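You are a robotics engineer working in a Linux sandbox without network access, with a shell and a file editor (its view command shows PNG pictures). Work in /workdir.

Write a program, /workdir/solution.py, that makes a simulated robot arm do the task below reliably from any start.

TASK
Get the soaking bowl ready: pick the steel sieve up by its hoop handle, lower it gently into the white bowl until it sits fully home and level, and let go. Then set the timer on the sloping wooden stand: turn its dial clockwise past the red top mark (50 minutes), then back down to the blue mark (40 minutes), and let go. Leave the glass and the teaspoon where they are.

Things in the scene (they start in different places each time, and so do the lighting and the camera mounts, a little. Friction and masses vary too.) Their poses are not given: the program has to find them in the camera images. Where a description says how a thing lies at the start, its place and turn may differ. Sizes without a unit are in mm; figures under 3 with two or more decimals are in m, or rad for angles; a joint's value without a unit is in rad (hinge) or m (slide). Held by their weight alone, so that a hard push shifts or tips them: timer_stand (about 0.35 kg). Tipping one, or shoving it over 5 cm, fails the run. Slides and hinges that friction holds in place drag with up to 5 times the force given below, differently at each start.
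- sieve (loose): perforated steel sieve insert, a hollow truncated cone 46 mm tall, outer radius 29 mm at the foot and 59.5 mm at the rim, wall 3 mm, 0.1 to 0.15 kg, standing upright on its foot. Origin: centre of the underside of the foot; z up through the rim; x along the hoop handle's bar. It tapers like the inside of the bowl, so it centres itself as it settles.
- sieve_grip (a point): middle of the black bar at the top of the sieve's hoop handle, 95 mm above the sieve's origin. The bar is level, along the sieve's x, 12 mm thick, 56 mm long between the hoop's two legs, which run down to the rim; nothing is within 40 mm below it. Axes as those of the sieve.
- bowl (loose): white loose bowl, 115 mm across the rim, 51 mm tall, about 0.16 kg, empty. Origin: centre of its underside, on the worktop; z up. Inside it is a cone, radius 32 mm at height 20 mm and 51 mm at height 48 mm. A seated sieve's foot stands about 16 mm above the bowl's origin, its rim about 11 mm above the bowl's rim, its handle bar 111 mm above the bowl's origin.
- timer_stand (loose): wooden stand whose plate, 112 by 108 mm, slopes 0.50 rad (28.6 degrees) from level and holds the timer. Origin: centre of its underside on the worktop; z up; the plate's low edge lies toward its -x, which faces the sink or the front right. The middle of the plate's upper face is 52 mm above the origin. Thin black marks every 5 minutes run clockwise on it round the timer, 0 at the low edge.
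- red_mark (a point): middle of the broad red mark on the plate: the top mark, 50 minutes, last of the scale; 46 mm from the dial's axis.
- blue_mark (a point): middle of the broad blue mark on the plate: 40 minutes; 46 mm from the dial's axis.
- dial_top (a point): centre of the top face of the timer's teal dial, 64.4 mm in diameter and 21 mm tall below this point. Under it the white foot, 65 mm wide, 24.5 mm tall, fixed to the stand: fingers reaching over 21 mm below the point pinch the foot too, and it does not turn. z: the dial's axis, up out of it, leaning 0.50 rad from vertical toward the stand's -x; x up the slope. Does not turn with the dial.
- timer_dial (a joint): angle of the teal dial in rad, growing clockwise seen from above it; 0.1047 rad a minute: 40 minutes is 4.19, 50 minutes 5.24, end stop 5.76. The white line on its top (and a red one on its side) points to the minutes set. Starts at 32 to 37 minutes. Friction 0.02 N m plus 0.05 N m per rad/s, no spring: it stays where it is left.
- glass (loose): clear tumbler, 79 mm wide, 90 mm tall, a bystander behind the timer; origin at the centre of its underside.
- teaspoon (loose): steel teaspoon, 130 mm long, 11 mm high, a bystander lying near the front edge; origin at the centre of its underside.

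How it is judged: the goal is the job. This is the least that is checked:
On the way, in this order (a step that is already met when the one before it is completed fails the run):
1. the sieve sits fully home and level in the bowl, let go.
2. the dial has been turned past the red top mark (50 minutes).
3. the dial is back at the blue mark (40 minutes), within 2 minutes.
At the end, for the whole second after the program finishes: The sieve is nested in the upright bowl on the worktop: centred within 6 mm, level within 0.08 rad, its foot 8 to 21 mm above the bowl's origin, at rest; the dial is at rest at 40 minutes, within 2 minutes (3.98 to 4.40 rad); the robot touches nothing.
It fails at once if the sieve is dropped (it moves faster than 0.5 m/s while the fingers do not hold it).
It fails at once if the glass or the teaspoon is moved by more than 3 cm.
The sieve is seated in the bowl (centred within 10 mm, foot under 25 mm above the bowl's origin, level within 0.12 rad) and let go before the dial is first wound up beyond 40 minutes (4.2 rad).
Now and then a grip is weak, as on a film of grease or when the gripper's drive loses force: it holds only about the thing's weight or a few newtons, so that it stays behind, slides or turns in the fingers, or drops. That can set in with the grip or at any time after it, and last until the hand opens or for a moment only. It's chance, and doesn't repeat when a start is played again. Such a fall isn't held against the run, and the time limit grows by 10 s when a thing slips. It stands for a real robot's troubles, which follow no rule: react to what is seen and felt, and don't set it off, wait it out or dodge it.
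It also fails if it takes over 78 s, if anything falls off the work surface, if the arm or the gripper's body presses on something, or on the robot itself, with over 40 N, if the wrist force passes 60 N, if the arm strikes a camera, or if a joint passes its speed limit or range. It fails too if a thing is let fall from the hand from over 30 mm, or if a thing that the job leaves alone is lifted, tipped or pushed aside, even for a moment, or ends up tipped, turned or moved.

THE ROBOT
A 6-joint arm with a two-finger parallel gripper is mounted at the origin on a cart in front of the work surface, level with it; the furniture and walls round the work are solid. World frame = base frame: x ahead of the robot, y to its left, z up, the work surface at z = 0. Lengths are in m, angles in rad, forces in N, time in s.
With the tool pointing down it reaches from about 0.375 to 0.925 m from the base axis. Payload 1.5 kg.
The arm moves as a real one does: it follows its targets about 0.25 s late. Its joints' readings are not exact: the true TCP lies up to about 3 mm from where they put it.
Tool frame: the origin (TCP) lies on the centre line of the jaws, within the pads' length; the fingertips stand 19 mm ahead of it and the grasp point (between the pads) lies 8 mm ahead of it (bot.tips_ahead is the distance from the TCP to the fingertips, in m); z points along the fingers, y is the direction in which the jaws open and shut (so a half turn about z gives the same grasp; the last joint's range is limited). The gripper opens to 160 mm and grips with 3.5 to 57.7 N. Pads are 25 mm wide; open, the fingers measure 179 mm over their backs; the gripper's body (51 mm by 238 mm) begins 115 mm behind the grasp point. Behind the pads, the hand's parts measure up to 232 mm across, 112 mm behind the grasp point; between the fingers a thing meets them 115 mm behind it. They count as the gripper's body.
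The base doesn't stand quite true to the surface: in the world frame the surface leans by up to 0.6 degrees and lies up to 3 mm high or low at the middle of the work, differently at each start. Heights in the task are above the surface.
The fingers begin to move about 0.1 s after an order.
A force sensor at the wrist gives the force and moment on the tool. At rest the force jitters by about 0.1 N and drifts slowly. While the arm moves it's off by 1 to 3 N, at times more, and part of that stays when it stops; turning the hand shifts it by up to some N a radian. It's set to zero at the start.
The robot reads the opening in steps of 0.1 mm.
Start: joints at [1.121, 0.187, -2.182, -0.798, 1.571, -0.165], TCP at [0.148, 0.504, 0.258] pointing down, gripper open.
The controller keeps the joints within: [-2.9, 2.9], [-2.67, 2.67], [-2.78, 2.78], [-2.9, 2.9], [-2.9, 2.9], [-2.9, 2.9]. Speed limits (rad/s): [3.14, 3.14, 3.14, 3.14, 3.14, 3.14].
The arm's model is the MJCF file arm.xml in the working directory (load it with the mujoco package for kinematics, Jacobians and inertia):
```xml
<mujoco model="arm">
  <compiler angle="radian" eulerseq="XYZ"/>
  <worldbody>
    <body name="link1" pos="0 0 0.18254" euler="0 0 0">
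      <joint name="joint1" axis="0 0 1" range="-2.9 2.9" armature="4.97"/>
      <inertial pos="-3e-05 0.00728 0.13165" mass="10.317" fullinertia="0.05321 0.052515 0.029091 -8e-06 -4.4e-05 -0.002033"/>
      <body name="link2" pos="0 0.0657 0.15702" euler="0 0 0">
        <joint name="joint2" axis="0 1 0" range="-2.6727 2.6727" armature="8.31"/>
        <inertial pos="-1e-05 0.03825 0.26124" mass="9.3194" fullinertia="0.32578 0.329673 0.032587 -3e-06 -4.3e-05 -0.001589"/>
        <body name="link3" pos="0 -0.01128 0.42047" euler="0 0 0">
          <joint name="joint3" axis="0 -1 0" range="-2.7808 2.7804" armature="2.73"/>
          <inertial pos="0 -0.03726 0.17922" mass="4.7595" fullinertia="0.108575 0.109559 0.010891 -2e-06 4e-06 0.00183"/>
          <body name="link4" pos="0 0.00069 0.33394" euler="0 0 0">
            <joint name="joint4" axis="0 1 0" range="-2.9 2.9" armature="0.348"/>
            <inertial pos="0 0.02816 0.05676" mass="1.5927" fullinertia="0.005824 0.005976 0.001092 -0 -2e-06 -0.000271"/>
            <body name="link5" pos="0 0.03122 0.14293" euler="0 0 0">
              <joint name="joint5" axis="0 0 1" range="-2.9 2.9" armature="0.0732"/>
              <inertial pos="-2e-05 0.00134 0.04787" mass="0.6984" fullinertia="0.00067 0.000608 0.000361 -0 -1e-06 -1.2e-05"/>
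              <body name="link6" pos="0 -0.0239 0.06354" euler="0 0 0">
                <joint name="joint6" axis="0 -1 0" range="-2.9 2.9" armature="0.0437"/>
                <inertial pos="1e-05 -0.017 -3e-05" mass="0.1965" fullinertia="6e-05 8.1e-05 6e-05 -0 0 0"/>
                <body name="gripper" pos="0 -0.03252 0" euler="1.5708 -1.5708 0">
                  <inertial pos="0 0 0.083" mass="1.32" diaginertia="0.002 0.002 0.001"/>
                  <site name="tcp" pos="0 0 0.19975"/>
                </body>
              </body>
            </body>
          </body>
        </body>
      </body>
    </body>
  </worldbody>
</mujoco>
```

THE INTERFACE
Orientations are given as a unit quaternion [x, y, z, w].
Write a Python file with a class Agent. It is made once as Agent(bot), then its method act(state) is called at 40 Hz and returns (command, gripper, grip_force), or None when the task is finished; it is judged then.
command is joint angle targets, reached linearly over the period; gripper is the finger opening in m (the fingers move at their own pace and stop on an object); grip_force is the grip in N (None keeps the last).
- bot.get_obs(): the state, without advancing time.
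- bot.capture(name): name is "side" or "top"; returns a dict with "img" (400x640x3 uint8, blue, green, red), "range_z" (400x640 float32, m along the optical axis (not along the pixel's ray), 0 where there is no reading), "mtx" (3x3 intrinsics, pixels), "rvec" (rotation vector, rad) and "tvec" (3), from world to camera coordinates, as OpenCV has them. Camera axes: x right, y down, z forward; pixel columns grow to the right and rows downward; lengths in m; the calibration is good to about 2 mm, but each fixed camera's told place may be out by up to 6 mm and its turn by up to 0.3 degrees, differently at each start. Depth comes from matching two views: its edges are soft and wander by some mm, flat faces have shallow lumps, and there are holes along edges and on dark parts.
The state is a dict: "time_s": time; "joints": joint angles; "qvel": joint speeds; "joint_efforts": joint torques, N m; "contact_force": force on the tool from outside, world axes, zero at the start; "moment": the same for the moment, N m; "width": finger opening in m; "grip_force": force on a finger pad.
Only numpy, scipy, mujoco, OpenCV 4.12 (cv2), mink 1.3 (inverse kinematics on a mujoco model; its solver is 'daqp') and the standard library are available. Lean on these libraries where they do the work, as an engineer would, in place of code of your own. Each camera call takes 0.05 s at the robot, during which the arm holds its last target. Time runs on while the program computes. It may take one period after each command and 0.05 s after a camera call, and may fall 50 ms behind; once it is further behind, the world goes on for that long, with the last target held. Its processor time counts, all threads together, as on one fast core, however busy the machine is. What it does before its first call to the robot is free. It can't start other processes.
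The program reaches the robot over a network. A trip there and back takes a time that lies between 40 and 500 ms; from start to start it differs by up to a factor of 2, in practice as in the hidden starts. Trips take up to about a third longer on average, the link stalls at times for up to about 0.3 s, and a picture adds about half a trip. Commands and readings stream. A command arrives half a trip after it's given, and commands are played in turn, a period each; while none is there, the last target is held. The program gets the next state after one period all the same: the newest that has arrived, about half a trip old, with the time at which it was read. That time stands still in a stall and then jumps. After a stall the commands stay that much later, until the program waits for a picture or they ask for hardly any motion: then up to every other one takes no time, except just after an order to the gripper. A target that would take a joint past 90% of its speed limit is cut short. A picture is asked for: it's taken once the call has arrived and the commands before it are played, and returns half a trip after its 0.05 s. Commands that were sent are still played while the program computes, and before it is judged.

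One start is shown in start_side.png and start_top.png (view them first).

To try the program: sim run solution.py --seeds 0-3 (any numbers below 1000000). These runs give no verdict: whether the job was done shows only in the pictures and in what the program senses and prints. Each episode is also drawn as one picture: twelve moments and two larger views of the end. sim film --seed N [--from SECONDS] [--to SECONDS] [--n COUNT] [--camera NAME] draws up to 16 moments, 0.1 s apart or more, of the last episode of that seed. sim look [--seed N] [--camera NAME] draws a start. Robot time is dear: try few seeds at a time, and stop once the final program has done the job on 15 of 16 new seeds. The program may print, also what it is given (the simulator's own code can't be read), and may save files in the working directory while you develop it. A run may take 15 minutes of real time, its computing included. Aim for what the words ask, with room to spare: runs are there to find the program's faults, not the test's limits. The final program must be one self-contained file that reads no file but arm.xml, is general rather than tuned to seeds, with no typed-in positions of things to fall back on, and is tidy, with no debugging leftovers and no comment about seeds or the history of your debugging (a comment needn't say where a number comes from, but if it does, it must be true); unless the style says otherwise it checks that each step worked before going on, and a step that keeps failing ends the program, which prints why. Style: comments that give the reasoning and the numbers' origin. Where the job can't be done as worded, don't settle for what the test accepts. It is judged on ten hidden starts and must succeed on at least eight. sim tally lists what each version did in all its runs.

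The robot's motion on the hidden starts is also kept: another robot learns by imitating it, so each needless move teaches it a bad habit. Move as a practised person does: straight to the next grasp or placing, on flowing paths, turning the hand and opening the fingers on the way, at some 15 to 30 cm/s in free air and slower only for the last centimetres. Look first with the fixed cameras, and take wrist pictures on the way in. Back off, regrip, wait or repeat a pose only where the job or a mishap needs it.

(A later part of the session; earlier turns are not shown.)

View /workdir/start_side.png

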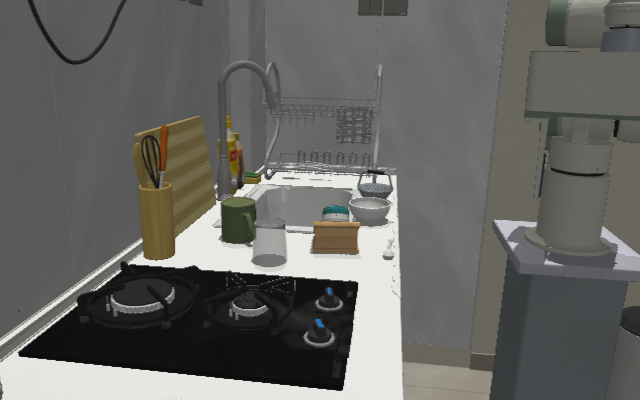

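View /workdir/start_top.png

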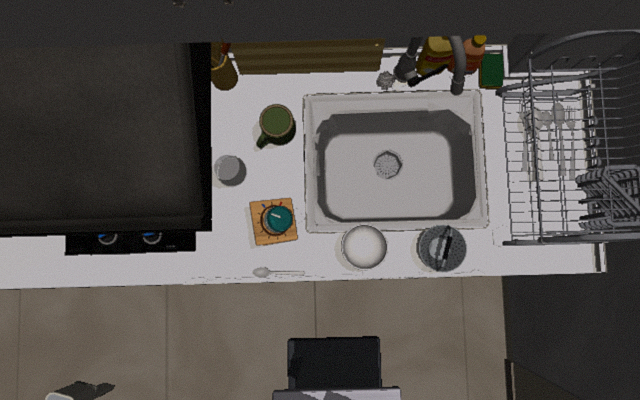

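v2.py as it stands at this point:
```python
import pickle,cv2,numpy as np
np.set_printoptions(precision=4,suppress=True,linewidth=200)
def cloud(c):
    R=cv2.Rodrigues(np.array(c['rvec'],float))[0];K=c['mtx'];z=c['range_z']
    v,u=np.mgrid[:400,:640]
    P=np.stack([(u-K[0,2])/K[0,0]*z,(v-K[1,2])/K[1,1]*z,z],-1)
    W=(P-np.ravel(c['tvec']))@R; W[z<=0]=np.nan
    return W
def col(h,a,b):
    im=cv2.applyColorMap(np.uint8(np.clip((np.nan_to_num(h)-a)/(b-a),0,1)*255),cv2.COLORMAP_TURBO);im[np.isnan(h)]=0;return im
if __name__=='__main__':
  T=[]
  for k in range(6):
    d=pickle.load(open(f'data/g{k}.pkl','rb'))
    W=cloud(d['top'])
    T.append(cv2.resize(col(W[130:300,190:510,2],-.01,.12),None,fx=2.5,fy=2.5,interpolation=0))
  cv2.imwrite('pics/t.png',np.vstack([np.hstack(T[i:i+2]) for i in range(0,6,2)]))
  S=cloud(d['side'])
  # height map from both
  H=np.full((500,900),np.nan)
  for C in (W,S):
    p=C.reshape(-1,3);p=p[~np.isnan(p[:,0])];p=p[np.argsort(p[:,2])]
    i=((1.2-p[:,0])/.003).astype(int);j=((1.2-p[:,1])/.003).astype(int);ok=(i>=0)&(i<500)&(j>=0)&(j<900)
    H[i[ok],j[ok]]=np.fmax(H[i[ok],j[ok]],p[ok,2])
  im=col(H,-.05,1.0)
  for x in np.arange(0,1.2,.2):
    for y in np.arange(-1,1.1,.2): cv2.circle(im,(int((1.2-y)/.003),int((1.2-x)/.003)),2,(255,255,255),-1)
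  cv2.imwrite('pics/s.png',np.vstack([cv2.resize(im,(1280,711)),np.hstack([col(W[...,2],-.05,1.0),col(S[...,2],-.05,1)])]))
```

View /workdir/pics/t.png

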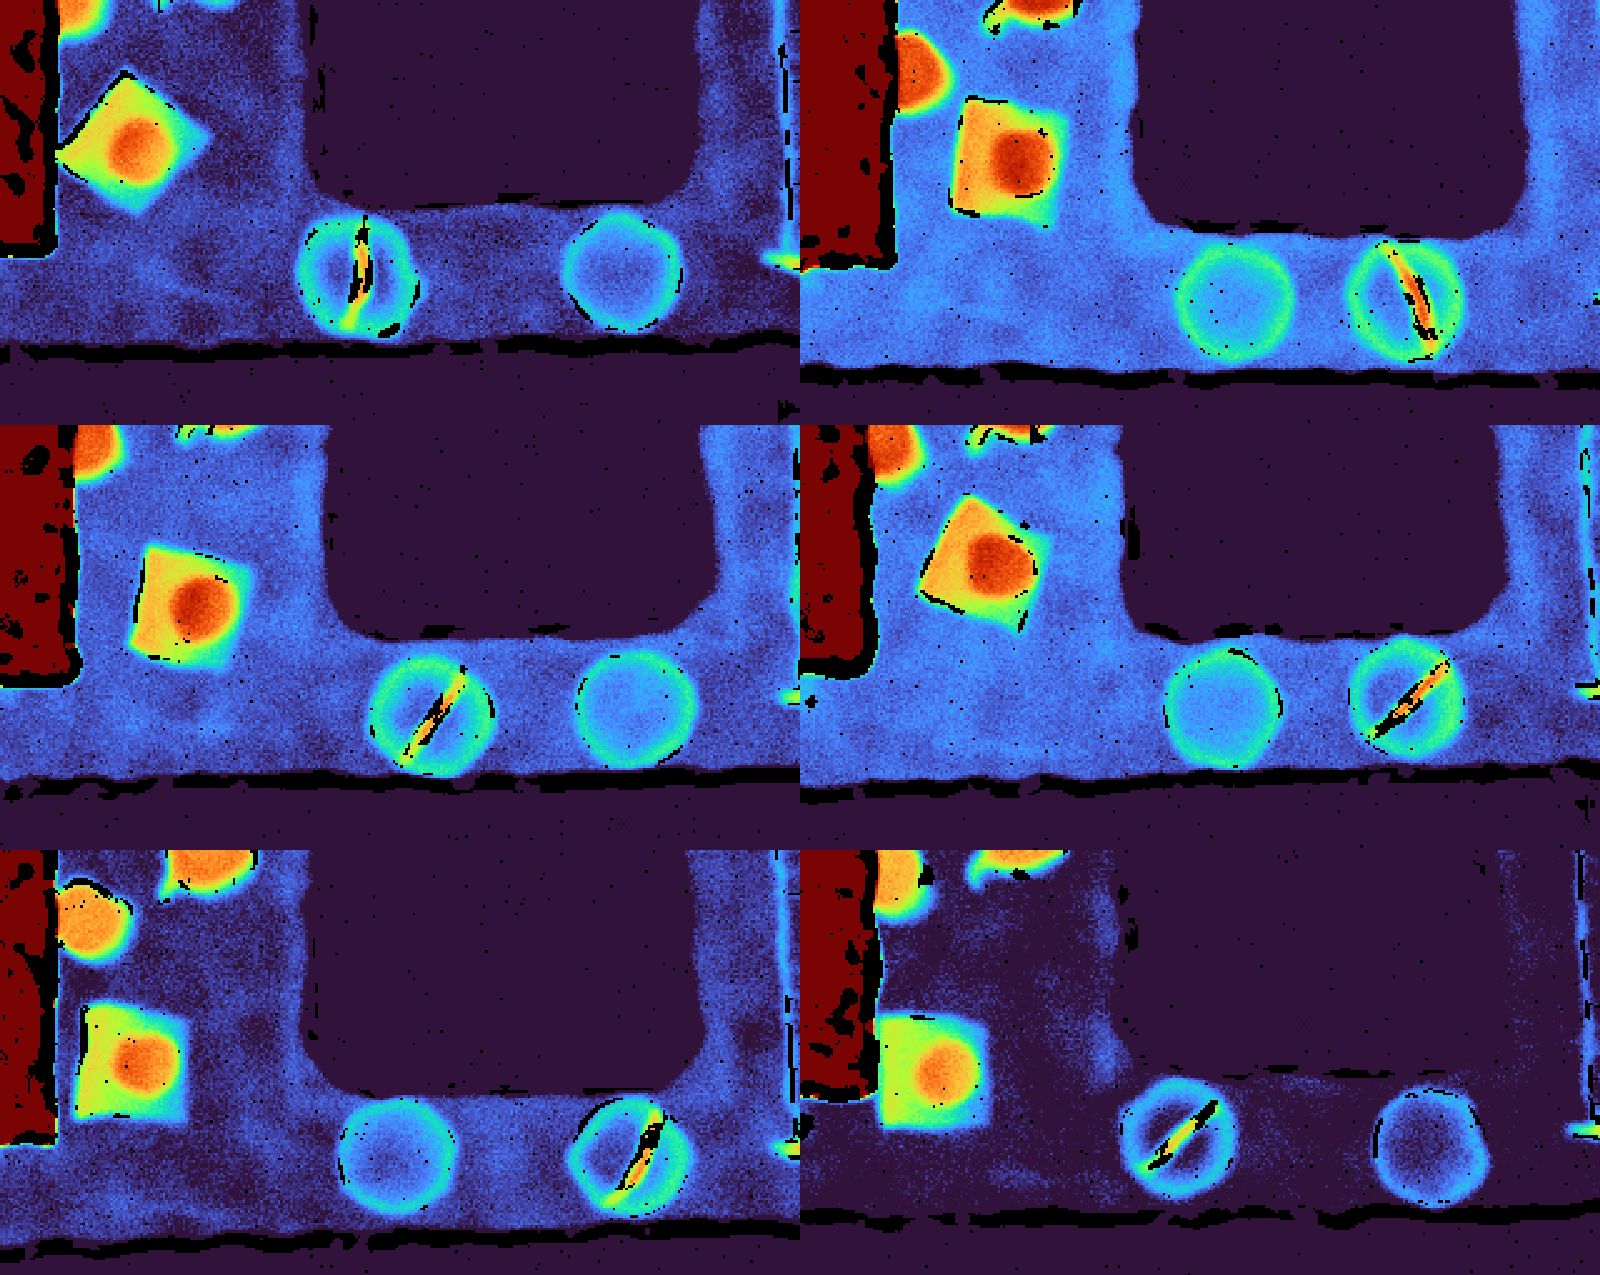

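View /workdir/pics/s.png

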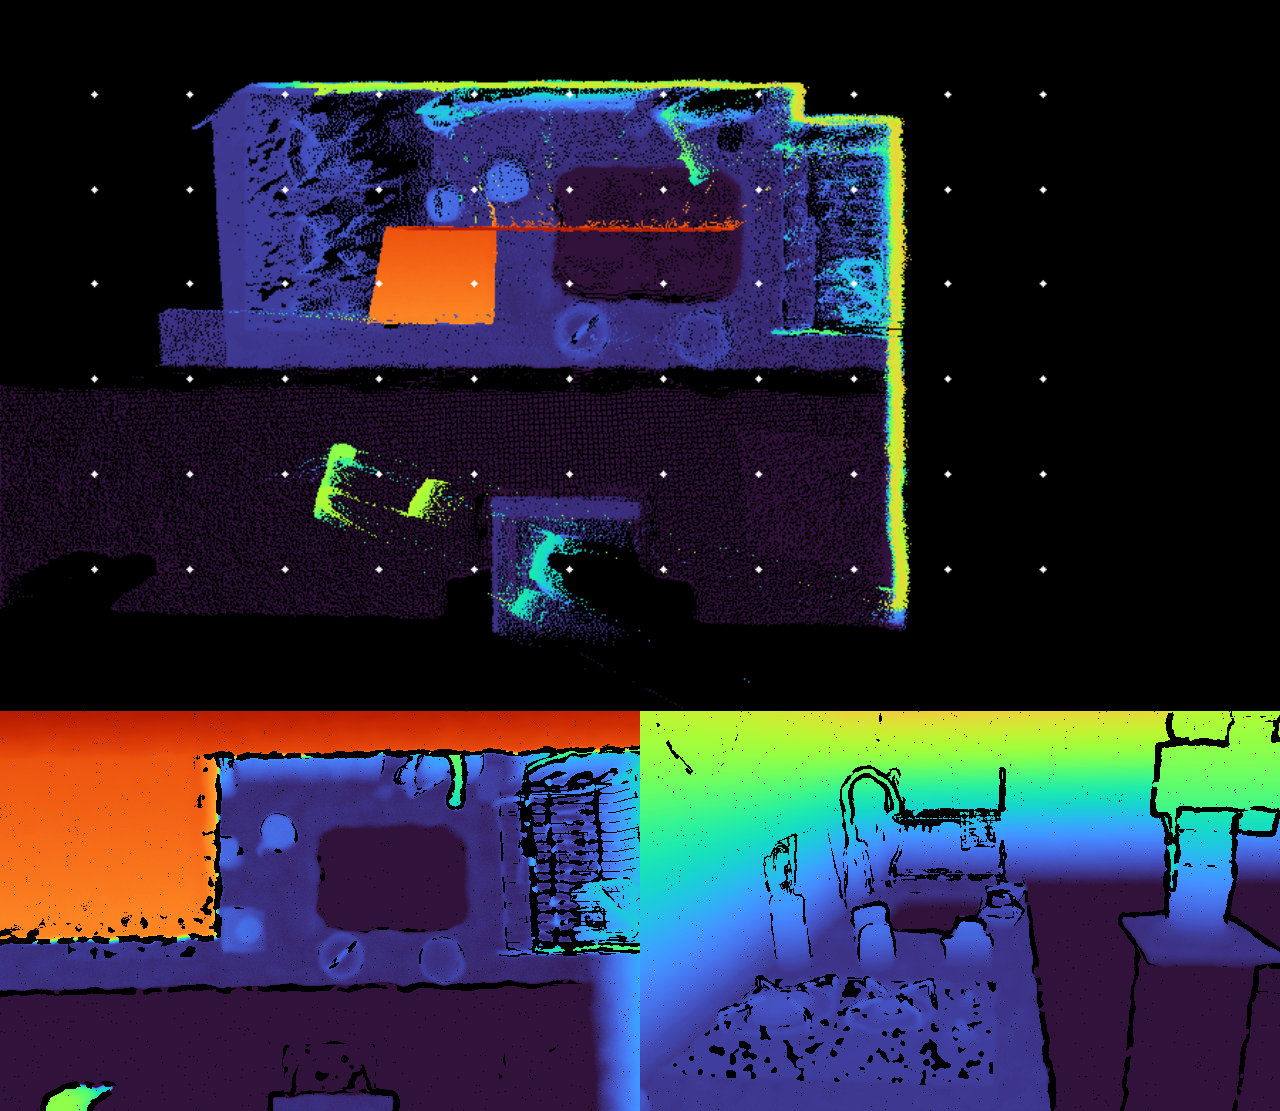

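```bash
cd /workdir; cat > v3.py <<'E'
from v2 import *
T=[]
for k,(t,b,s) in {0:((245,188),(438,240),(332,240)),3:((265,185),(360,244),(433,240)),4:((245,214),(348,252),(441,252))}.items():
    d=pickle.load(open(f'data/g{k}.pkl','rb'))
    T.append(np.hstack([cv2.resize(d['top']['img'][v-32:v+32,u-32:u+32],None,fx=7,fy=7,interpolation=0) for u,v in (t,b,s)]))
cv2.imwrite('pics/t.png',np.vstack(T))
for k in range(8):
    d=pickle.load(open(f'data/g{k}.pkl','rb'))
    for n in ('top','side','top2'):
        W=cloud(d[n]).reshape(-1,3);p=W[(W[:,0]>.45)&(W[:,0]<.9)&(W[:,1]<.3)&(W[:,1]>-.42)&(abs(W[:,2])<.03)]
        for t in (.03,.012,.007,.005):
            A=np.c_[p[:,:2]-[.55,0],np.ones(len(p))];co=np.linalg.lstsq(A,p[:,2],rcond=None)[0];p=p[abs(A@co-p[:,2])<t]
        print(k,n,co*1000,end=' | ')
    print()
E
python v3.py
```

View /workdir/pics/t.png

```text
0 top [-9.2187 -0.4124 -2.3371] | 0 side [-9.2741 -3.3037  0.0775] | 0 top2 [-7.5485 -1.4223 -2.4615] | 
1 top [2.7464 3.723  8.8514] | 1 side [ 2.321   5.6125 -5.5437] | 1 top2 [2.6135 3.2728 8.8592] | 
2 top [ 9.4754 -4.0671  3.9911] | 2 side [13.4817 -1.724   2.8726] | 2 top2 [10.9054 -4.4308  3.8124] | 
3 top [6.9382 7.835  6.9813] | 3 side [ 4.3536  7.6227 -8.4544] | 3 top2 [6.2786 7.6023 7.1866] | 
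4 top [-7.4512 -6.1399 -2.8372] | 4 side [-6.912  -3.1372 -2.3291] | 4 top2 [-7.0763 -5.7128 -2.9424] | 
5 top [  0.524    4.15   -10.3908] | 5 side [-0.2664  9.7726 -1.0106] | 5 top2 [  1.371    4.9887 -10.4736] | 
6 top [13.0339  6.515   1.9516] | 6 side [4.0958 7.8334 1.4779] | 6 top2 [11.1042  5.806   2.313 ] | 
7 top [-5.893  -3.8321  3.0165] | 7 side [0.0565 3.3711 3.3739] | 7 top2 [-4.5315 -3.5576  2.6046] |
```

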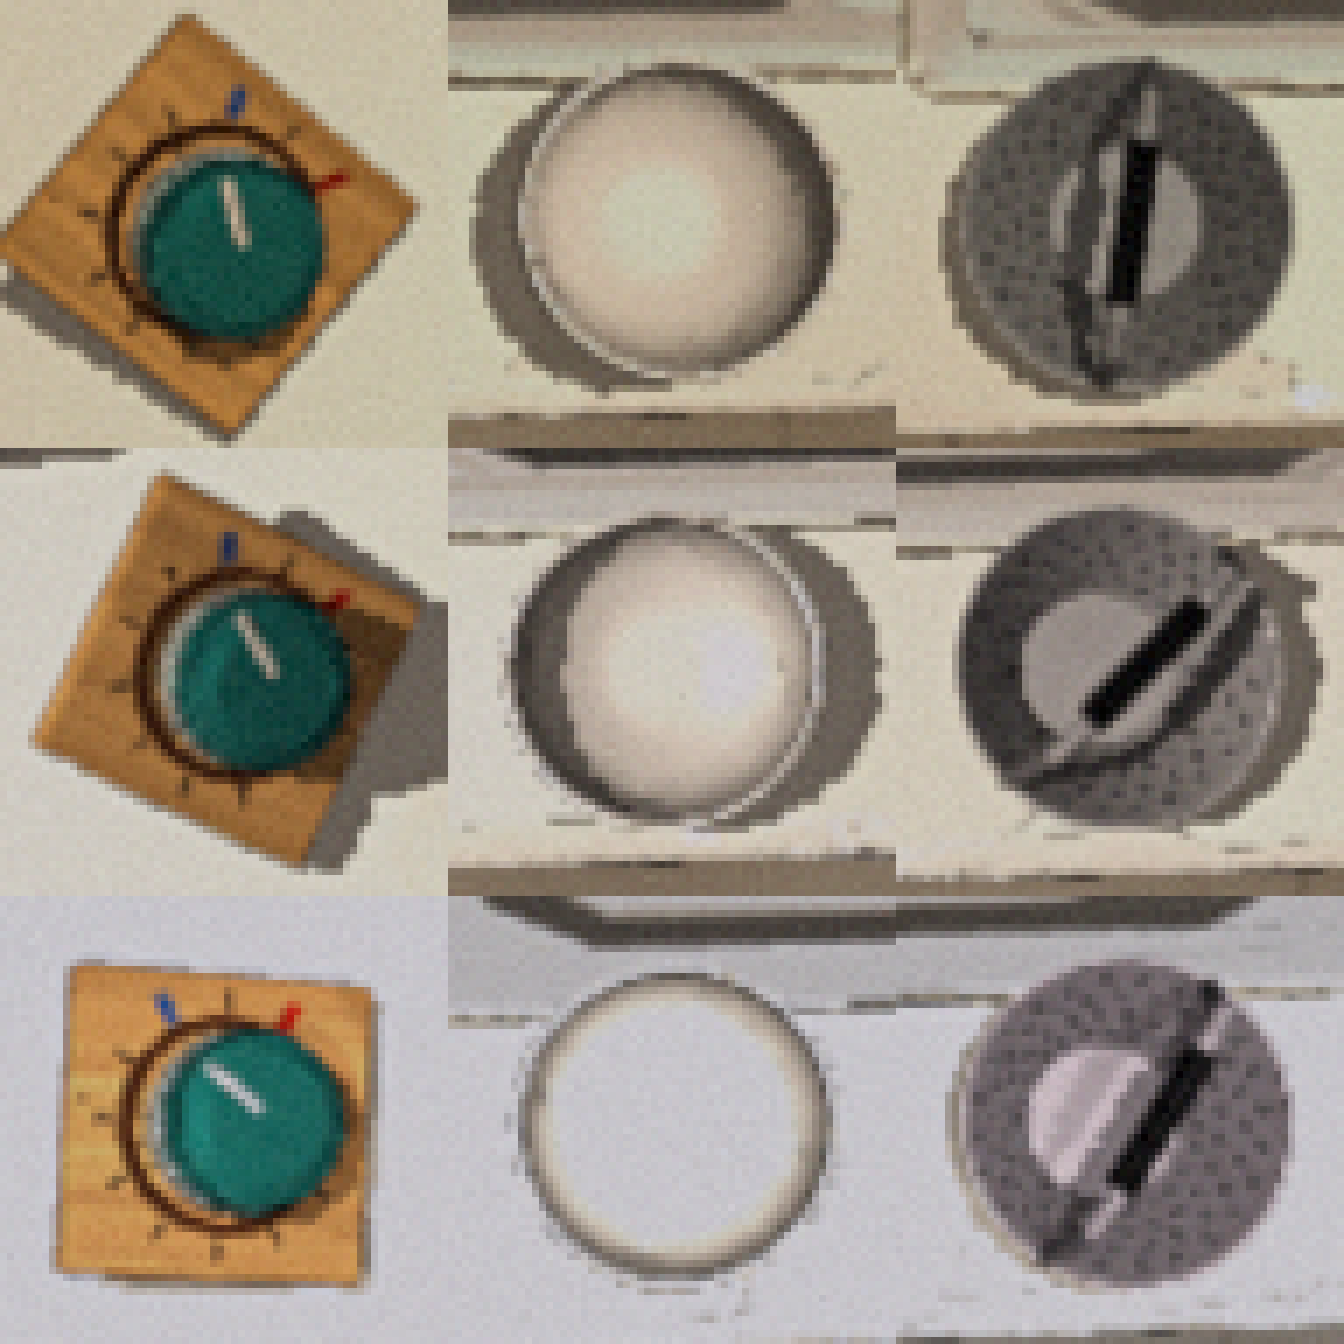

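```bash
cd /workdir; cat > per.py <<'E'
import cv2
import mujoco
import numpy as np
from scipy.ndimage import map_coordinates
from scipy.optimize import least_squares
from scipy.spatial.transform import Rotation

cv2.setNumThreads(1)
UP = np.array([0.0, 0.0, 1.0])
SIEVE_R, SIEVE_H, BAR_H = 0.0595, 0.046, 0.095
BAR_LEN, BAR_THICK = 0.056, 0.012
BOWL_R, BOWL_H, SEAT_H = 0.0575, 0.051, 0.016
SLOPE, PLATE_H, PLATE_HALF = 0.50, 0.052, (0.056, 0.054)
DIAL_R, DIAL_H, DIAL_TOP = 0.0322, 0.021, 0.0455
MARK_R = 0.046
RED, BLUE, END_STOP = 5.236, 4.189, 5.76

class Failure(Exception):
    pass

def rot(axis, angle):
    return Rotation.from_rotvec(np.asarray(axis, float) * angle).as_matrix()

def wrap(a, period=2*np.pi):
    return (a + period/2) % period - period/2

def circle(n):
    a = np.arange(n) * 2 * np.pi / n
    return np.c_[np.cos(a), np.sin(a), np.zeros(n)]

def grid(half, step):
    s = np.arange(-half, half + step / 2, step)
    x, y = np.meshgrid(s, s)
    return np.c_[x.ravel(), y.ravel(), np.zeros(x.size)]

class View:
    def __init__(self, shot, shift=np.zeros(3)):
        self.img = shot["img"].astype(np.float32)
        self.grey = self.img.mean(axis=2)
        self.depth = shot["range_z"]
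        self.K = np.asarray(shot["mtx"], float)
        self.R = cv2.Rodrigues(np.asarray(shot["rvec"], float))[0]
        self.eye = -self.R.T @ np.ravel(shot["tvec"]) + shift

    def project(self, pts):
        h = (pts - self.eye) @ (self.K @ self.R).T
        return h[..., :2] / h[..., 2:]

    def rays(self, uv):
        uv = np.asarray(uv, float)
        return ((uv - self.K[:2, 2]) / np.diag(self.K)[:2]) @ self.R[:2] + self.R[2]

    def on_plane(self, uv, point, normal):
        d = self.rays(uv)
        return self.eye + d * ((point - self.eye) @ normal / (d @ normal))[..., None]

    def sample(self, image, pts):
        uv = self.project(pts)
        return map_coordinates(image, [uv[..., 1], uv[..., 0]], order=1, mode="nearest")

    def cloud(self):
        v, u = np.nonzero(self.depth > 0)
        return self.eye + self.rays(np.c_[u, v]) * self.depth[v, u, None]

def fit_surface(pts):
    p = pts[(np.abs(pts[:, 2]) < 0.03) & (pts[:,0]>0.375) & (np.hypot(pts[:,0],pts[:,1])<0.925)][::7]
    A = np.c_[p[:, :2], np.ones(len(p))]
    keep = np.abs(p[:, 2] - np.median(p[:, 2])) < 0.012
    for band in (0.008, 0.006, 0.005):
        plane = np.linalg.lstsq(A[keep], p[keep, 2], rcond=None)[0]
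        keep = np.abs(A @ plane - p[:, 2]) < band
    return plane, p[keep].mean(axis=0)

CELL=0.004
def find_vessels(pts, plane):
    """rings"""
    h = pts[:, 2] - pts[:, :2] @ plane[:2] - plane[2]
    corner, shape = np.array([0.3, -0.7]), (165, 350)
    ij = np.floor((pts[:, :2] - corner) / CELL + 0.5).astype(int)
    ok = (ij >= 0).all(1) & (ij < shape).all(1) & (h < 0.2)
    flat = np.ravel_multi_index(ij[ok].T, shape)
    n = np.bincount(flat, minlength=shape[0] * shape[1]).reshape(shape)
    H = np.bincount(flat, np.maximum(h[ok], 0), shape[0] * shape[1]).reshape(shape) / np.maximum(n, 1)
    H = H.astype(np.float32)
    k = np.arange(-20, 21) * CELL
    r = np.hypot(*np.meshgrid(k, k))
    def share(mask, lo, hi):
        ring = ((r >= lo) & (r < hi)).astype(np.float32)
        return cv2.filter2D(mask.astype(np.float32), -1, ring / ring.sum())
    score = (share((H > 0.022) & (H < 0.075), 0.044, 0.056) + share(H < 0.018, 0.066, 0.078) - 1)
    found = []
    for _ in range(4):
        i = np.unravel_index(score.argmax(), shape)
        xy = corner + np.array(i) * CELL
        d = np.hypot(*(pts[:, :2] - xy).T)
        found.append((xy, score[i], np.mean(h[d<0.045] > 0.065), np.mean(h[d<0.035]<0.04)))
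        cv2.circle(score, (int(i[1]), int(i[0])), int(0.09 / CELL), -1, -1)
    return found

def fit_rim(view, guess, radius, reach=0.008):
    ring = circle(72)
    best = np.array(guess, float)
    for half, step in ((reach, 0.002), (0.002, 0.0005)):
        c = best + grid(half, step)
        inner, outer = (view.sample(view.grey, c[:, None] + ring * (radius + d)) for d in (-0.002, 0.002))
        score = np.tanh(4 * (outer - inner) / (outer + inner + 1)).mean(axis=1)
        best = c[score.argmax()]
    return best, score.max()

def fit_bar(view, guess, reach=0.03):
    s = np.arange(-0.045 - reach/2, 0.0451 + reach/2, 0.001)
    x, y = np.meshgrid(s, s)
    pts = guess + np.stack([x, y, 0 * x], -1)
    g = view.sample(view.grey, pts)
    steel = np.median(g[np.hypot(x, y) < 0.045])
    black = np.percentile(g, 1.5)
    mask = (g < black + 0.3 * (steel - black)).astype(np.uint8)
    mask = cv2.morphologyEx(mask, cv2.MORPH_OPEN, cv2.getStructuringElement(cv2.MORPH_ELLIPSE, (7, 7)))
    n, label, stats, _ = cv2.connectedComponentsWithStats(mask)
    if n < 2: return None
    p = pts[label == 1 + stats[1:, cv2.CC_STAT_AREA].argmax()]
    var, vec = np.linalg.eigh(np.cov(p[:, :2].T))
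    thick, length = np.sqrt(12 * var)
    return p.mean(axis=0), np.arctan2(vec[1, 1], vec[0, 1]), length, thick

def outline(field, level, seed_uv, half=45, zoom=3):
    u0, v0 = np.maximum(np.round(seed_uv).astype(int) - half, 0)
    crop = cv2.resize(field[v0:v0 + 2 * half, u0:u0 + 2 * half], None, fx=zoom, fy=zoom)
    cs, _ = cv2.findContours((crop > level).astype(np.uint8), cv2.RETR_EXTERNAL, cv2.CHAIN_APPROX_NONE)
    c = max(cs, key=cv2.contourArea)[::2, 0]
    return (c + 0.5) / zoom - 0.5 + (u0, v0)

def outside(uv, corners):
    hull = corners[cv2.convexHull(corners.astype(np.float32), returnPoints=False)[:, 0]]
    e = np.roll(hull, -1, axis=0) - hull
    n = np.c_[e[:, 1], -e[:, 0]] / np.hypot(*e.T)[:, None]
    return (uv @ n.T - (hull * n).sum(1)).max(axis=1)

def colours(img):
    b, g, r = np.moveaxis(img, -1, 0)
    total = b + g + r + 30
    return (np.minimum(g, b + 15) - r) / total, (r - b) / total

def plate_axes(yaw):
    return rot(UP, yaw) @ rot([0, 1, 0], -SLOPE)

def on_dial(angle):
    return np.stack([-np.cos(angle), np.sin(angle), 0 * angle], -1)

def find_timer(view, height):
    teal, wood = colours(view.img)
    mask = cv2.morphologyEx((teal > 0.12).astype(np.uint8), cv2.MORPH_OPEN, np.ones((5, 5), np.uint8))
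    n, _, stats, centres = cv2.connectedComponentsWithStats(mask)
    best=None
    for i in range(1,n):
        c = view.on_plane(centres[i], UP * 0.09, UP)
        s = np.mean(view.sample(wood, c + circle(36) * 0.047) > 0.15) * stats[i,4]
        if best is None or s>best[0]: best=(s,centres[i],c)
    _, uv, c = best
    u,v=np.round(uv).astype(int)
    dial = outline(teal, 0.5*np.median(teal[v-8:v+9,u-8:u+9]), uv)
    w=view.sample(wood, c + circle(36) * 0.047)
    bg=np.median(view.sample(wood, c + circle(36) * 0.11))
    plate = outline(np.maximum(wood, teal*2), 0.5*(np.median(w)+bg), uv)
    z = height(c) + PLATE_H
    corners = np.array([[x * PLATE_HALF[0], y * PLATE_HALF[1], dz] for x in (-1, 1) for y in (-1, 1) for dz in (0, -0.006)])
    drum = np.vstack([circle(24) * DIAL_R + UP * h for h in (DIAL_TOP - DIAL_H, DIAL_TOP)])
    away = view.on_plane(plate, UP*z, UP).mean(0) - view.on_plane(uv, UP*(z+0.03), UP)
    def res(p):
        o, R = np.array([p[0], p[1], z]), plate_axes(p[2])
        return np.r_[outside(plate, view.project(o + corners @ R.T)) - p[3], outside(dial, view.project(o + drum @ R.T)) - p[4]]
    m=view.on_plane(plate, UP*z, UP).mean(0)
    fit = least_squares(res, [m[0], m[1], np.arctan2(away[1], away[0]), 0, 0], loss="cauchy", f_scale=0.4, x_scale=[.002,.002,.05,1,1], max_nfev=25)
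    p=fit.x; o, R = np.array([p[0], p[1], z]), plate_axes(p[2])
    a=np.arange(3,6,.01)
    pts=o+(on_dial(a)[:,None]*np.array([.045,.047,.049])[:,None])@R.T
    b,g,r=[view.sample(view.img[...,i],pts).mean(1) for i in range(3)]
    def peak(f):
        w=np.maximum(f-(f.max()+np.median(f))/2,0); return (w*a).sum()/w.sum()
    print('fit',p, 'guess',np.arctan2(away[1], away[0]),np.median(abs(fit.fun)),'blue',peak(b/(r+g+b))-BLUE,'red',peak((r-g)/(r+g+b))-RED, 'dialres',np.mean(abs(fit.fun[len(plate):])))
    return o+R[:,2]*DIAL_TOP, R, o+np.vstack([corners,drum])@R.T

def read_dial(view, top, R):
    a = np.arange(0, 2*np.pi, 0.02)
    pts = top + (on_dial(a)[:, None] * np.linspace(0.008, 0.024, 9)[:, None]) @ R.T
    f = view.sample(view.img[..., 2], pts).mean(axis=1)
    w=np.maximum(f-(f.max()+np.median(f))/2,0)
    return (w*a).sum()/w.sum()
E
cat > t1.py <<'E'
from per import *
import pickle,time
np.set_printoptions(precision=4,suppress=True,linewidth=200)
T=[]
for k in range(8):
  for cam in ('top','top2'):
    d=pickle.load(open(f'data/g{k}.pkl','rb'));t=time.process_time()
    V=View(d[cam]);P=V.cloud();pl,mid=fit_surface(P);f=find_vessels(P,pl)
    height=lambda p:(p[:2]-[.55,0])@pl[:2]
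    if cam=='top':print(k,[np.r_[x[0],x[1:]] for x in f])
    s,b=sorted(f[:2],key=lambda x:-x[2])
    B=[fit_rim(V,np.r_[b[0],height(b[0])+BOWL_H],r) for r in (.053,.054,.055,.056,.057)]
    S=fit_rim(V,np.r_[s[0],height(s[0])+SIEVE_H],SIEVE_R)
    bar=fit_bar(V,np.r_[s[0],height(s[0])+BAR_H])
    print('  bowl',np.array([x[1] for x in B]),B[2][0],'sieve',S,bar)
    top,R,M=find_timer(V,height);a=read_dial(V,top,R);print('  dial',top,a/.1047,time.process_time()-t)
    if cam=='top':
      im=cv2.resize(d['top']['img'],None,fx=4,fy=4,interpolation=cv2.INTER_CUBIC)
      for p in np.vstack([M,B[2][0]+circle(24)*.055,S[0]+circle(24)*SIEVE_R,[bar[0]+np.array([np.cos(bar[1]),np.sin(bar[1]),0])*x for x in(-.028,0,.028)],top+on_dial(np.array([a]))@R.T*.03,[top]]):
        cv2.circle(im,tuple(np.round((V.project(p)+.5)*4-.5).astype(int).tolist()),1,(255,0,255),-1)
      T.append(im[150*4:290*4,205*4:475*4])
cv2.imwrite('pics/t.png',np.vstack([np.hstack(T[i:i+2]) for i in range(0,6,2)]))
E
OMP_NUM_THREADS=1 python t1.py
```

View /workdir/pics/t.png

```text
0 [array([ 0.492 , -0.008 ,  0.9393,  0.0852,  0.7763]), array([ 0.488 , -0.272 ,  0.8475,  0.    ,  1.    ]), array([0.628 , 0.216 , 0.7795, 0.9688, 0.    ]), array([0.82  , 0.14  , 0.3109, 0.9691, 0.    ])]
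  bowl [0.6134 0.6142 0.4634 0.3521 0.4385] [ 0.489  -0.2685  0.0509] sieve (array([ 0.4885, -0.002 ,  0.0462]), np.float32(0.6562041)) (array([ 0.4924, -0.007 ,  0.0952]), np.float64(2.9816906885489582), np.float64(0.05017124203882668), np.float64(0.008130390422133276))
fit [ 0.6219  0.2132  0.869  -0.4061 -1.4258] guess 0.820159225162138 0.1467819194399851 blue 0.02410620869789515 red 0.00929874522168106 dialres 0.4527604899372015
  dial [0.6079 0.1966 0.092 ] 36.49013587115688 0.23689977500000003
  bowl [0.6172 0.6182 0.4679 0.3599 0.4549] [ 0.489  -0.2685  0.0508] sieve (array([ 0.4885, -0.002 ,  0.0461]), np.float32(0.6565303)) (array([ 0.4924, -0.0069,  0.0951]), np.float64(2.9869999970667704), np.float64(0.05027662093907503), np.float64(0.008083805736715107))
fit [ 0.622   0.2133  0.8691 -0.4167 -1.4482] guess 0.8182368651458662 0.16228184791164454 blue 0.024473428662870056 red 0.009033807088928647 dialres 0.4427800681978308
  dial [0.6079 0.1966 0.092 ] 36.52018723527834 0.15911764800000006
1 [array([ 0.5   , -0.236 ,  0.9619,  0.1212,  0.7183]), array([ 0.496 , -0.068 ,  0.9364,  0.    ,  1.    ]), array([0.64  , 0.156 , 0.8208, 0.9676, 0.    ]), array([ 0.94  , -0.452 ,  0.2749,  0.3064,  0.5847])]
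  bowl [0.6149 0.6939 0.6219 0.5038 0.5983] [ 0.5005 -0.067   0.0504] sieve (array([ 0.502 , -0.238 ,  0.0446]), np.float32(0.5211405)) (array([ 0.5014, -0.2383,  0.0936]), np.float64(-2.7418949582416414), np.float64(0.054344746632706255), np.float64(0.0093073837914188))
fit [ 0.6362  0.1549  1.4012 -0.3778 -1.3848] guess 1.3837883567539389 0.19731519923725993 blue 0.5919786979492736 red 0.009847818476321102 dialres 0.3844537963148524
  dial [0.6325 0.1334 0.093 ] 33.4366522762434 0.147582769
  bowl [0.6143 0.6936 0.62   0.5037 0.6   ] [ 0.5005 -0.067   0.0505] sieve (array([ 0.502 , -0.2375,  0.0449]), np.float32(0.5203321)) (array([ 0.5014, -0.2382,  0.0939]), np.float64(-2.738892745877824), np.float64(0.05422461844338557), np.float64(0.00936041321547244))
fit [ 0.6362  0.1549  1.4018 -0.3773 -1.4004] guess 1.3670218472470081 0.19170512611462293 blue 0.6494287672951691 red 0.012942629648247994 dialres 0.38337967279107993
  dial [0.6326 0.1334 0.0928] 33.431764172585495 0.1703421220000001
2 [array([ 0.484 , -0.076 ,  0.9654,  0.0709,  0.8182]), array([ 0.492 , -0.28  ,  0.7598,  0.    ,  1.    ]), array([0.596 , 0.164 , 0.7552, 0.9553, 0.    ]), array([0.824 , 0.132 , 0.3259, 0.942 , 0.    ])]
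  bowl [0.638  0.6686 0.5336 0.4235 0.6472] [ 0.488  -0.281   0.0508] sieve (array([ 0.4885, -0.0755,  0.0453]), np.float32(0.6820439)) (array([ 0.489 , -0.0752,  0.0943]), np.float64(2.5415958111620762), np.float64(0.054165526835716016), np.float64(0.011475906127910216))
fit [ 0.597   0.162   1.3471 -0.5298 -1.3685] guess 1.275600886569607 0.15532353728693238 blue 0.023712980759990288 red 0.016400368820036704 dialres 0.3455706531960532
  dial [0.5922 0.1407 0.0922] 35.341743168534215 0.19246032999999985
  bowl [0.4269 0.5535 0.7296 0.8208 0.8455] [ 0.4885 -0.076   0.0503] sieve (array([0.5955, 0.1665, 0.0463]), np.float32(0.26561633)) (array([0.5787, 0.1205, 0.0953]), np.float64(2.5741295016892543), np.float64(0.02685179650447432), np.float64(0.00802925323986788))
fit [ 0.597   0.162   1.3476 -0.5231 -1.406 ] guess 1.2751588787509076 0.14934497285765502 blue 0.024635437458814913 red 0.014991714265804035 dialres 0.33563124841635467
  dial [0.5922 0.1407 0.0922] 35.351248731540736 0.16241256700000006
3 [array([ 0.5   , -0.252 ,  0.8898,  0.0933,  0.8189]), array([ 0.496 , -0.064 ,  0.7823,  0.    ,  1.    ]), array([0.648 , 0.168 , 0.749 , 0.9594, 0.    ]), array([0.82  , 0.14  , 0.3641, 0.8828, 0.    ])]
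  bowl [0.6593 0.6857 0.5901 0.372  0.3916] [ 0.496  -0.0635  0.05  ] sieve (array([ 0.4995, -0.2555,  0.0435]), np.float32(0.50907576)) (array([ 0.5016, -0.252 ,  0.0925]), np.float64(2.3286357409471687), np.float64(0.05349596663698093), np.float64(0.008661077102668311))
fit [ 0.6494  0.1638  1.1184 -0.4213 -1.3455] guess 1.0516544884150079 0.13886407931135064 blue 0.03534163222808662 red 0.034927292661042664 dialres 0.334708093353177
  dial [0.6398 0.1441 0.094 ] 36.11064448903999 0.19417196300000006
  bowl [0.6673 0.6929 0.5941 0.3758 0.3866] [ 0.496  -0.0635  0.0499] sieve (array([ 0.4995, -0.2555,  0.0434]), np.float32(0.5079556)) (array([ 0.5015, -0.252 ,  0.0924]), np.float64(2.328377385093724), np.float64(0.05337407477731547), np.float64(0.008907588467753564))
fit [ 0.6494  0.1638  1.1148 -0.4204 -1.3496] guess 1.0471739723442761 0.18047952581999166 blue 0.03158558737835104 red 0.03242939820993396 dialres 0.3214826672833911
  dial [0.6398 0.1442 0.094 ] 36.11186299950836 0.19681999099999992
4 [array([ 0.488 , -0.28  ,  0.911 ,  0.0779,  0.8113]), array([ 0.496 , -0.048 ,  0.8559,  0.    ,  1.    ]), array([0.596 , 0.212 , 0.7158, 0.9532, 0.    ]), array([0.812 , 0.14  , 0.3008, 0.9164, 0.    ])]
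  bowl [0.5928 0.7146 0.6521 0.4675 0.4069] [ 0.4965 -0.046   0.0514] sieve (array([ 0.4895, -0.273 ,  0.0473]), np.float32(0.49853304)) (array([ 0.4924, -0.2775,  0.0963]), np.float64(2.5602133899595123), np.float64(0.05253302877838048), np.float64(0.010187038924996684))
fit [ 0.5972  0.2063  1.5057 -0.3371 -1.4633] guess 1.4602667077666482 0.1770486056081509 blue 0.022856412384371083 red 0.007055113161086091 dialres 0.4293216628445493
  dial [0.5958 0.1846 0.091 ] 36.77194144789556 0.19401661699999995
  bowl [0.586  0.7106 0.6491 0.4654 0.4024] [ 0.4965 -0.046   0.0514] sieve (array([ 0.489 , -0.273 ,  0.0472]), np.float32(0.4987872)) (array([ 0.4924, -0.2775,  0.0962]), np.float64(2.558097381110993), np.float64(0.05293805954941964), np.float64(0.010218565289492814))
fit [ 0.5972  0.2063  1.5073 -0.338  -1.439 ] guess 1.4485069842578469 0.17490152678341203 blue 0.02534051245750124 red 0.007433712093862788 dialres 0.4258343528244368
  dial [0.5958 0.1846 0.0911] 36.772835052711955 0.20273844500000004
5 [array([ 0.5   , -0.028 ,  0.9632,  0.0673,  0.8136]), array([0.568 , 0.224 , 0.761 , 0.9613, 0.    ]), array([ 0.484 , -0.284 ,  0.6992,  0.    ,  1.    ]), array([0.82  , 0.136 , 0.3526, 0.904 , 0.    ])]
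  bowl [0.4789 0.638  0.7301 0.7429 0.6669] [ 0.499  -0.025   0.0506] sieve (array([0.57  , 0.232 , 0.0476]), np.float32(0.24576272)) (array([0.5893, 0.2804, 0.0966]), np.float64(-3.134913809685847), np.float64(0.07741858391049536), np.float64(0.00825818934113289))
fit [ 0.5686  0.2158  1.5534 -0.5273 -1.5148] guess 1.4519507456866794 0.1889521779232486 blue 0.028454224526471172 red 0.017320783494135128 dialres 0.34853037241431056
  dial [0.5682 0.194  0.0933] 37.591321714514926 0.18923149899999991
  bowl [0.5425 0.5372 0.3849 0.5005 0.4477] [ 0.4855 -0.2785  0.0486] sieve (array([ 0.5   , -0.0205,  0.0456]), np.float32(0.45584664)) (array([ 0.4999, -0.0262,  0.0946]), np.float64(2.347453014746636), np.float64(0.05213057233689821), np.float64(0.00812413242075096))
fit [ 0.5686  0.2158  1.5543 -0.5398 -1.477 ] guess 1.4706551143125688 0.17628164086206222 blue 0.02896062493188989 red 0.018073644911791753 dialres 0.3465173378397841
  dial [0.5683 0.194  0.0935] 37.57205424964951 0.18955079500000016
6 [array([ 0.496 , -0.02  ,  0.9915,  0.084 ,  0.7787]), array([ 0.496 , -0.244 ,  0.8276,  0.    ,  1.    ]), array([0.604 , 0.168 , 0.7709, 0.9641, 0.    ]), array([ 0.956 , -0.188 ,  0.368 ,  0.2679,  0.5043])]
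  bowl [0.5762 0.6235 0.5053 0.4525 0.622 ] [ 0.494  -0.241   0.0485] sieve (array([ 0.499, -0.016,  0.045]), np.float32(0.54981244)) (array([ 0.4977, -0.0183,  0.094 ]), np.float64(-2.5532430817422287), np.float64(0.051091676695623166), np.float64(0.010743281552225894))
fit [ 0.6039  0.1606  1.3272 -0.5236 -1.6275] guess 1.2571912029159993 0.1269461663284953 blue 0.025891144342391925 red 0.01012963288289459 dialres 0.34391516530105687
  dial [0.5987 0.1394 0.0937] 34.88914032160118 0.16895923999999996
  bowl [0.5734 0.6235 0.5078 0.4486 0.622 ] [ 0.494  -0.241   0.0485] sieve (array([ 0.499 , -0.0165,  0.0451]), np.float32(0.5527025)) (array([ 0.498 , -0.0182,  0.0941]), np.float64(-2.5516528254914994), np.float64(0.05111669190840739), np.float64(0.010622486932321913))
fit [ 0.6039  0.1606  1.3272 -0.526  -1.5508] guess 1.2627430728780353 0.13416272528406537 blue 0.02687144520838114 red 0.011303819641979906 dialres 0.3580241485439975
  dial [0.5987 0.1394 0.0936] 34.88181934477047 0.17212087200000026
7 [array([ 0.5   , -0.264 ,  0.9129,  0.0888,  0.7622]), array([ 0.496 , -0.068 ,  0.7754,  0.    ,  1.    ]), array([0.568 , 0.168 , 0.6626, 0.9587, 0.    ]), array([0.824 , 0.128 , 0.3005, 0.9752, 0.    ])]
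  bowl [0.4742 0.6272 0.5927 0.443  0.4176] [ 0.4965 -0.065   0.0511] sieve (array([ 0.503 , -0.259 ,  0.0464]), np.float32(0.3182762)) (array([ 0.5056, -0.2633,  0.0954]), np.float64(2.8457224551962197), np.float64(0.05407229404500202), np.float64(0.009840534373863015))
fit [ 0.5685  0.1611  1.2044 -0.3059 -1.494 ] guess 1.1434592771213217 0.14820528649977405 blue 0.026592275616814653 red 0.020558435843509137 dialres 0.40437981592517824
  dial [0.5606 0.1407 0.0917] 37.38348918721898 0.20334353599999977
  bowl [0.4745 0.6275 0.5917 0.4377 0.4139] [ 0.4965 -0.0655  0.0511] sieve (array([ 0.503 , -0.259 ,  0.0464]), np.float32(0.32285723)) (array([ 0.5055, -0.2632,  0.0954]), np.float64(2.844376504880202), np.float64(0.05387372716216976), np.float64(0.009799559962601996))
fit [ 0.5685  0.1611  1.2043 -0.2987 -1.4323] guess 1.1293876366389732 0.1318450202877997 blue 0.023463229107179906 red 0.0190159449919598 dialres 0.4163962955712056
  dial [0.5606 0.1407 0.0917] 37.404137279684 0.16333873999999993
```

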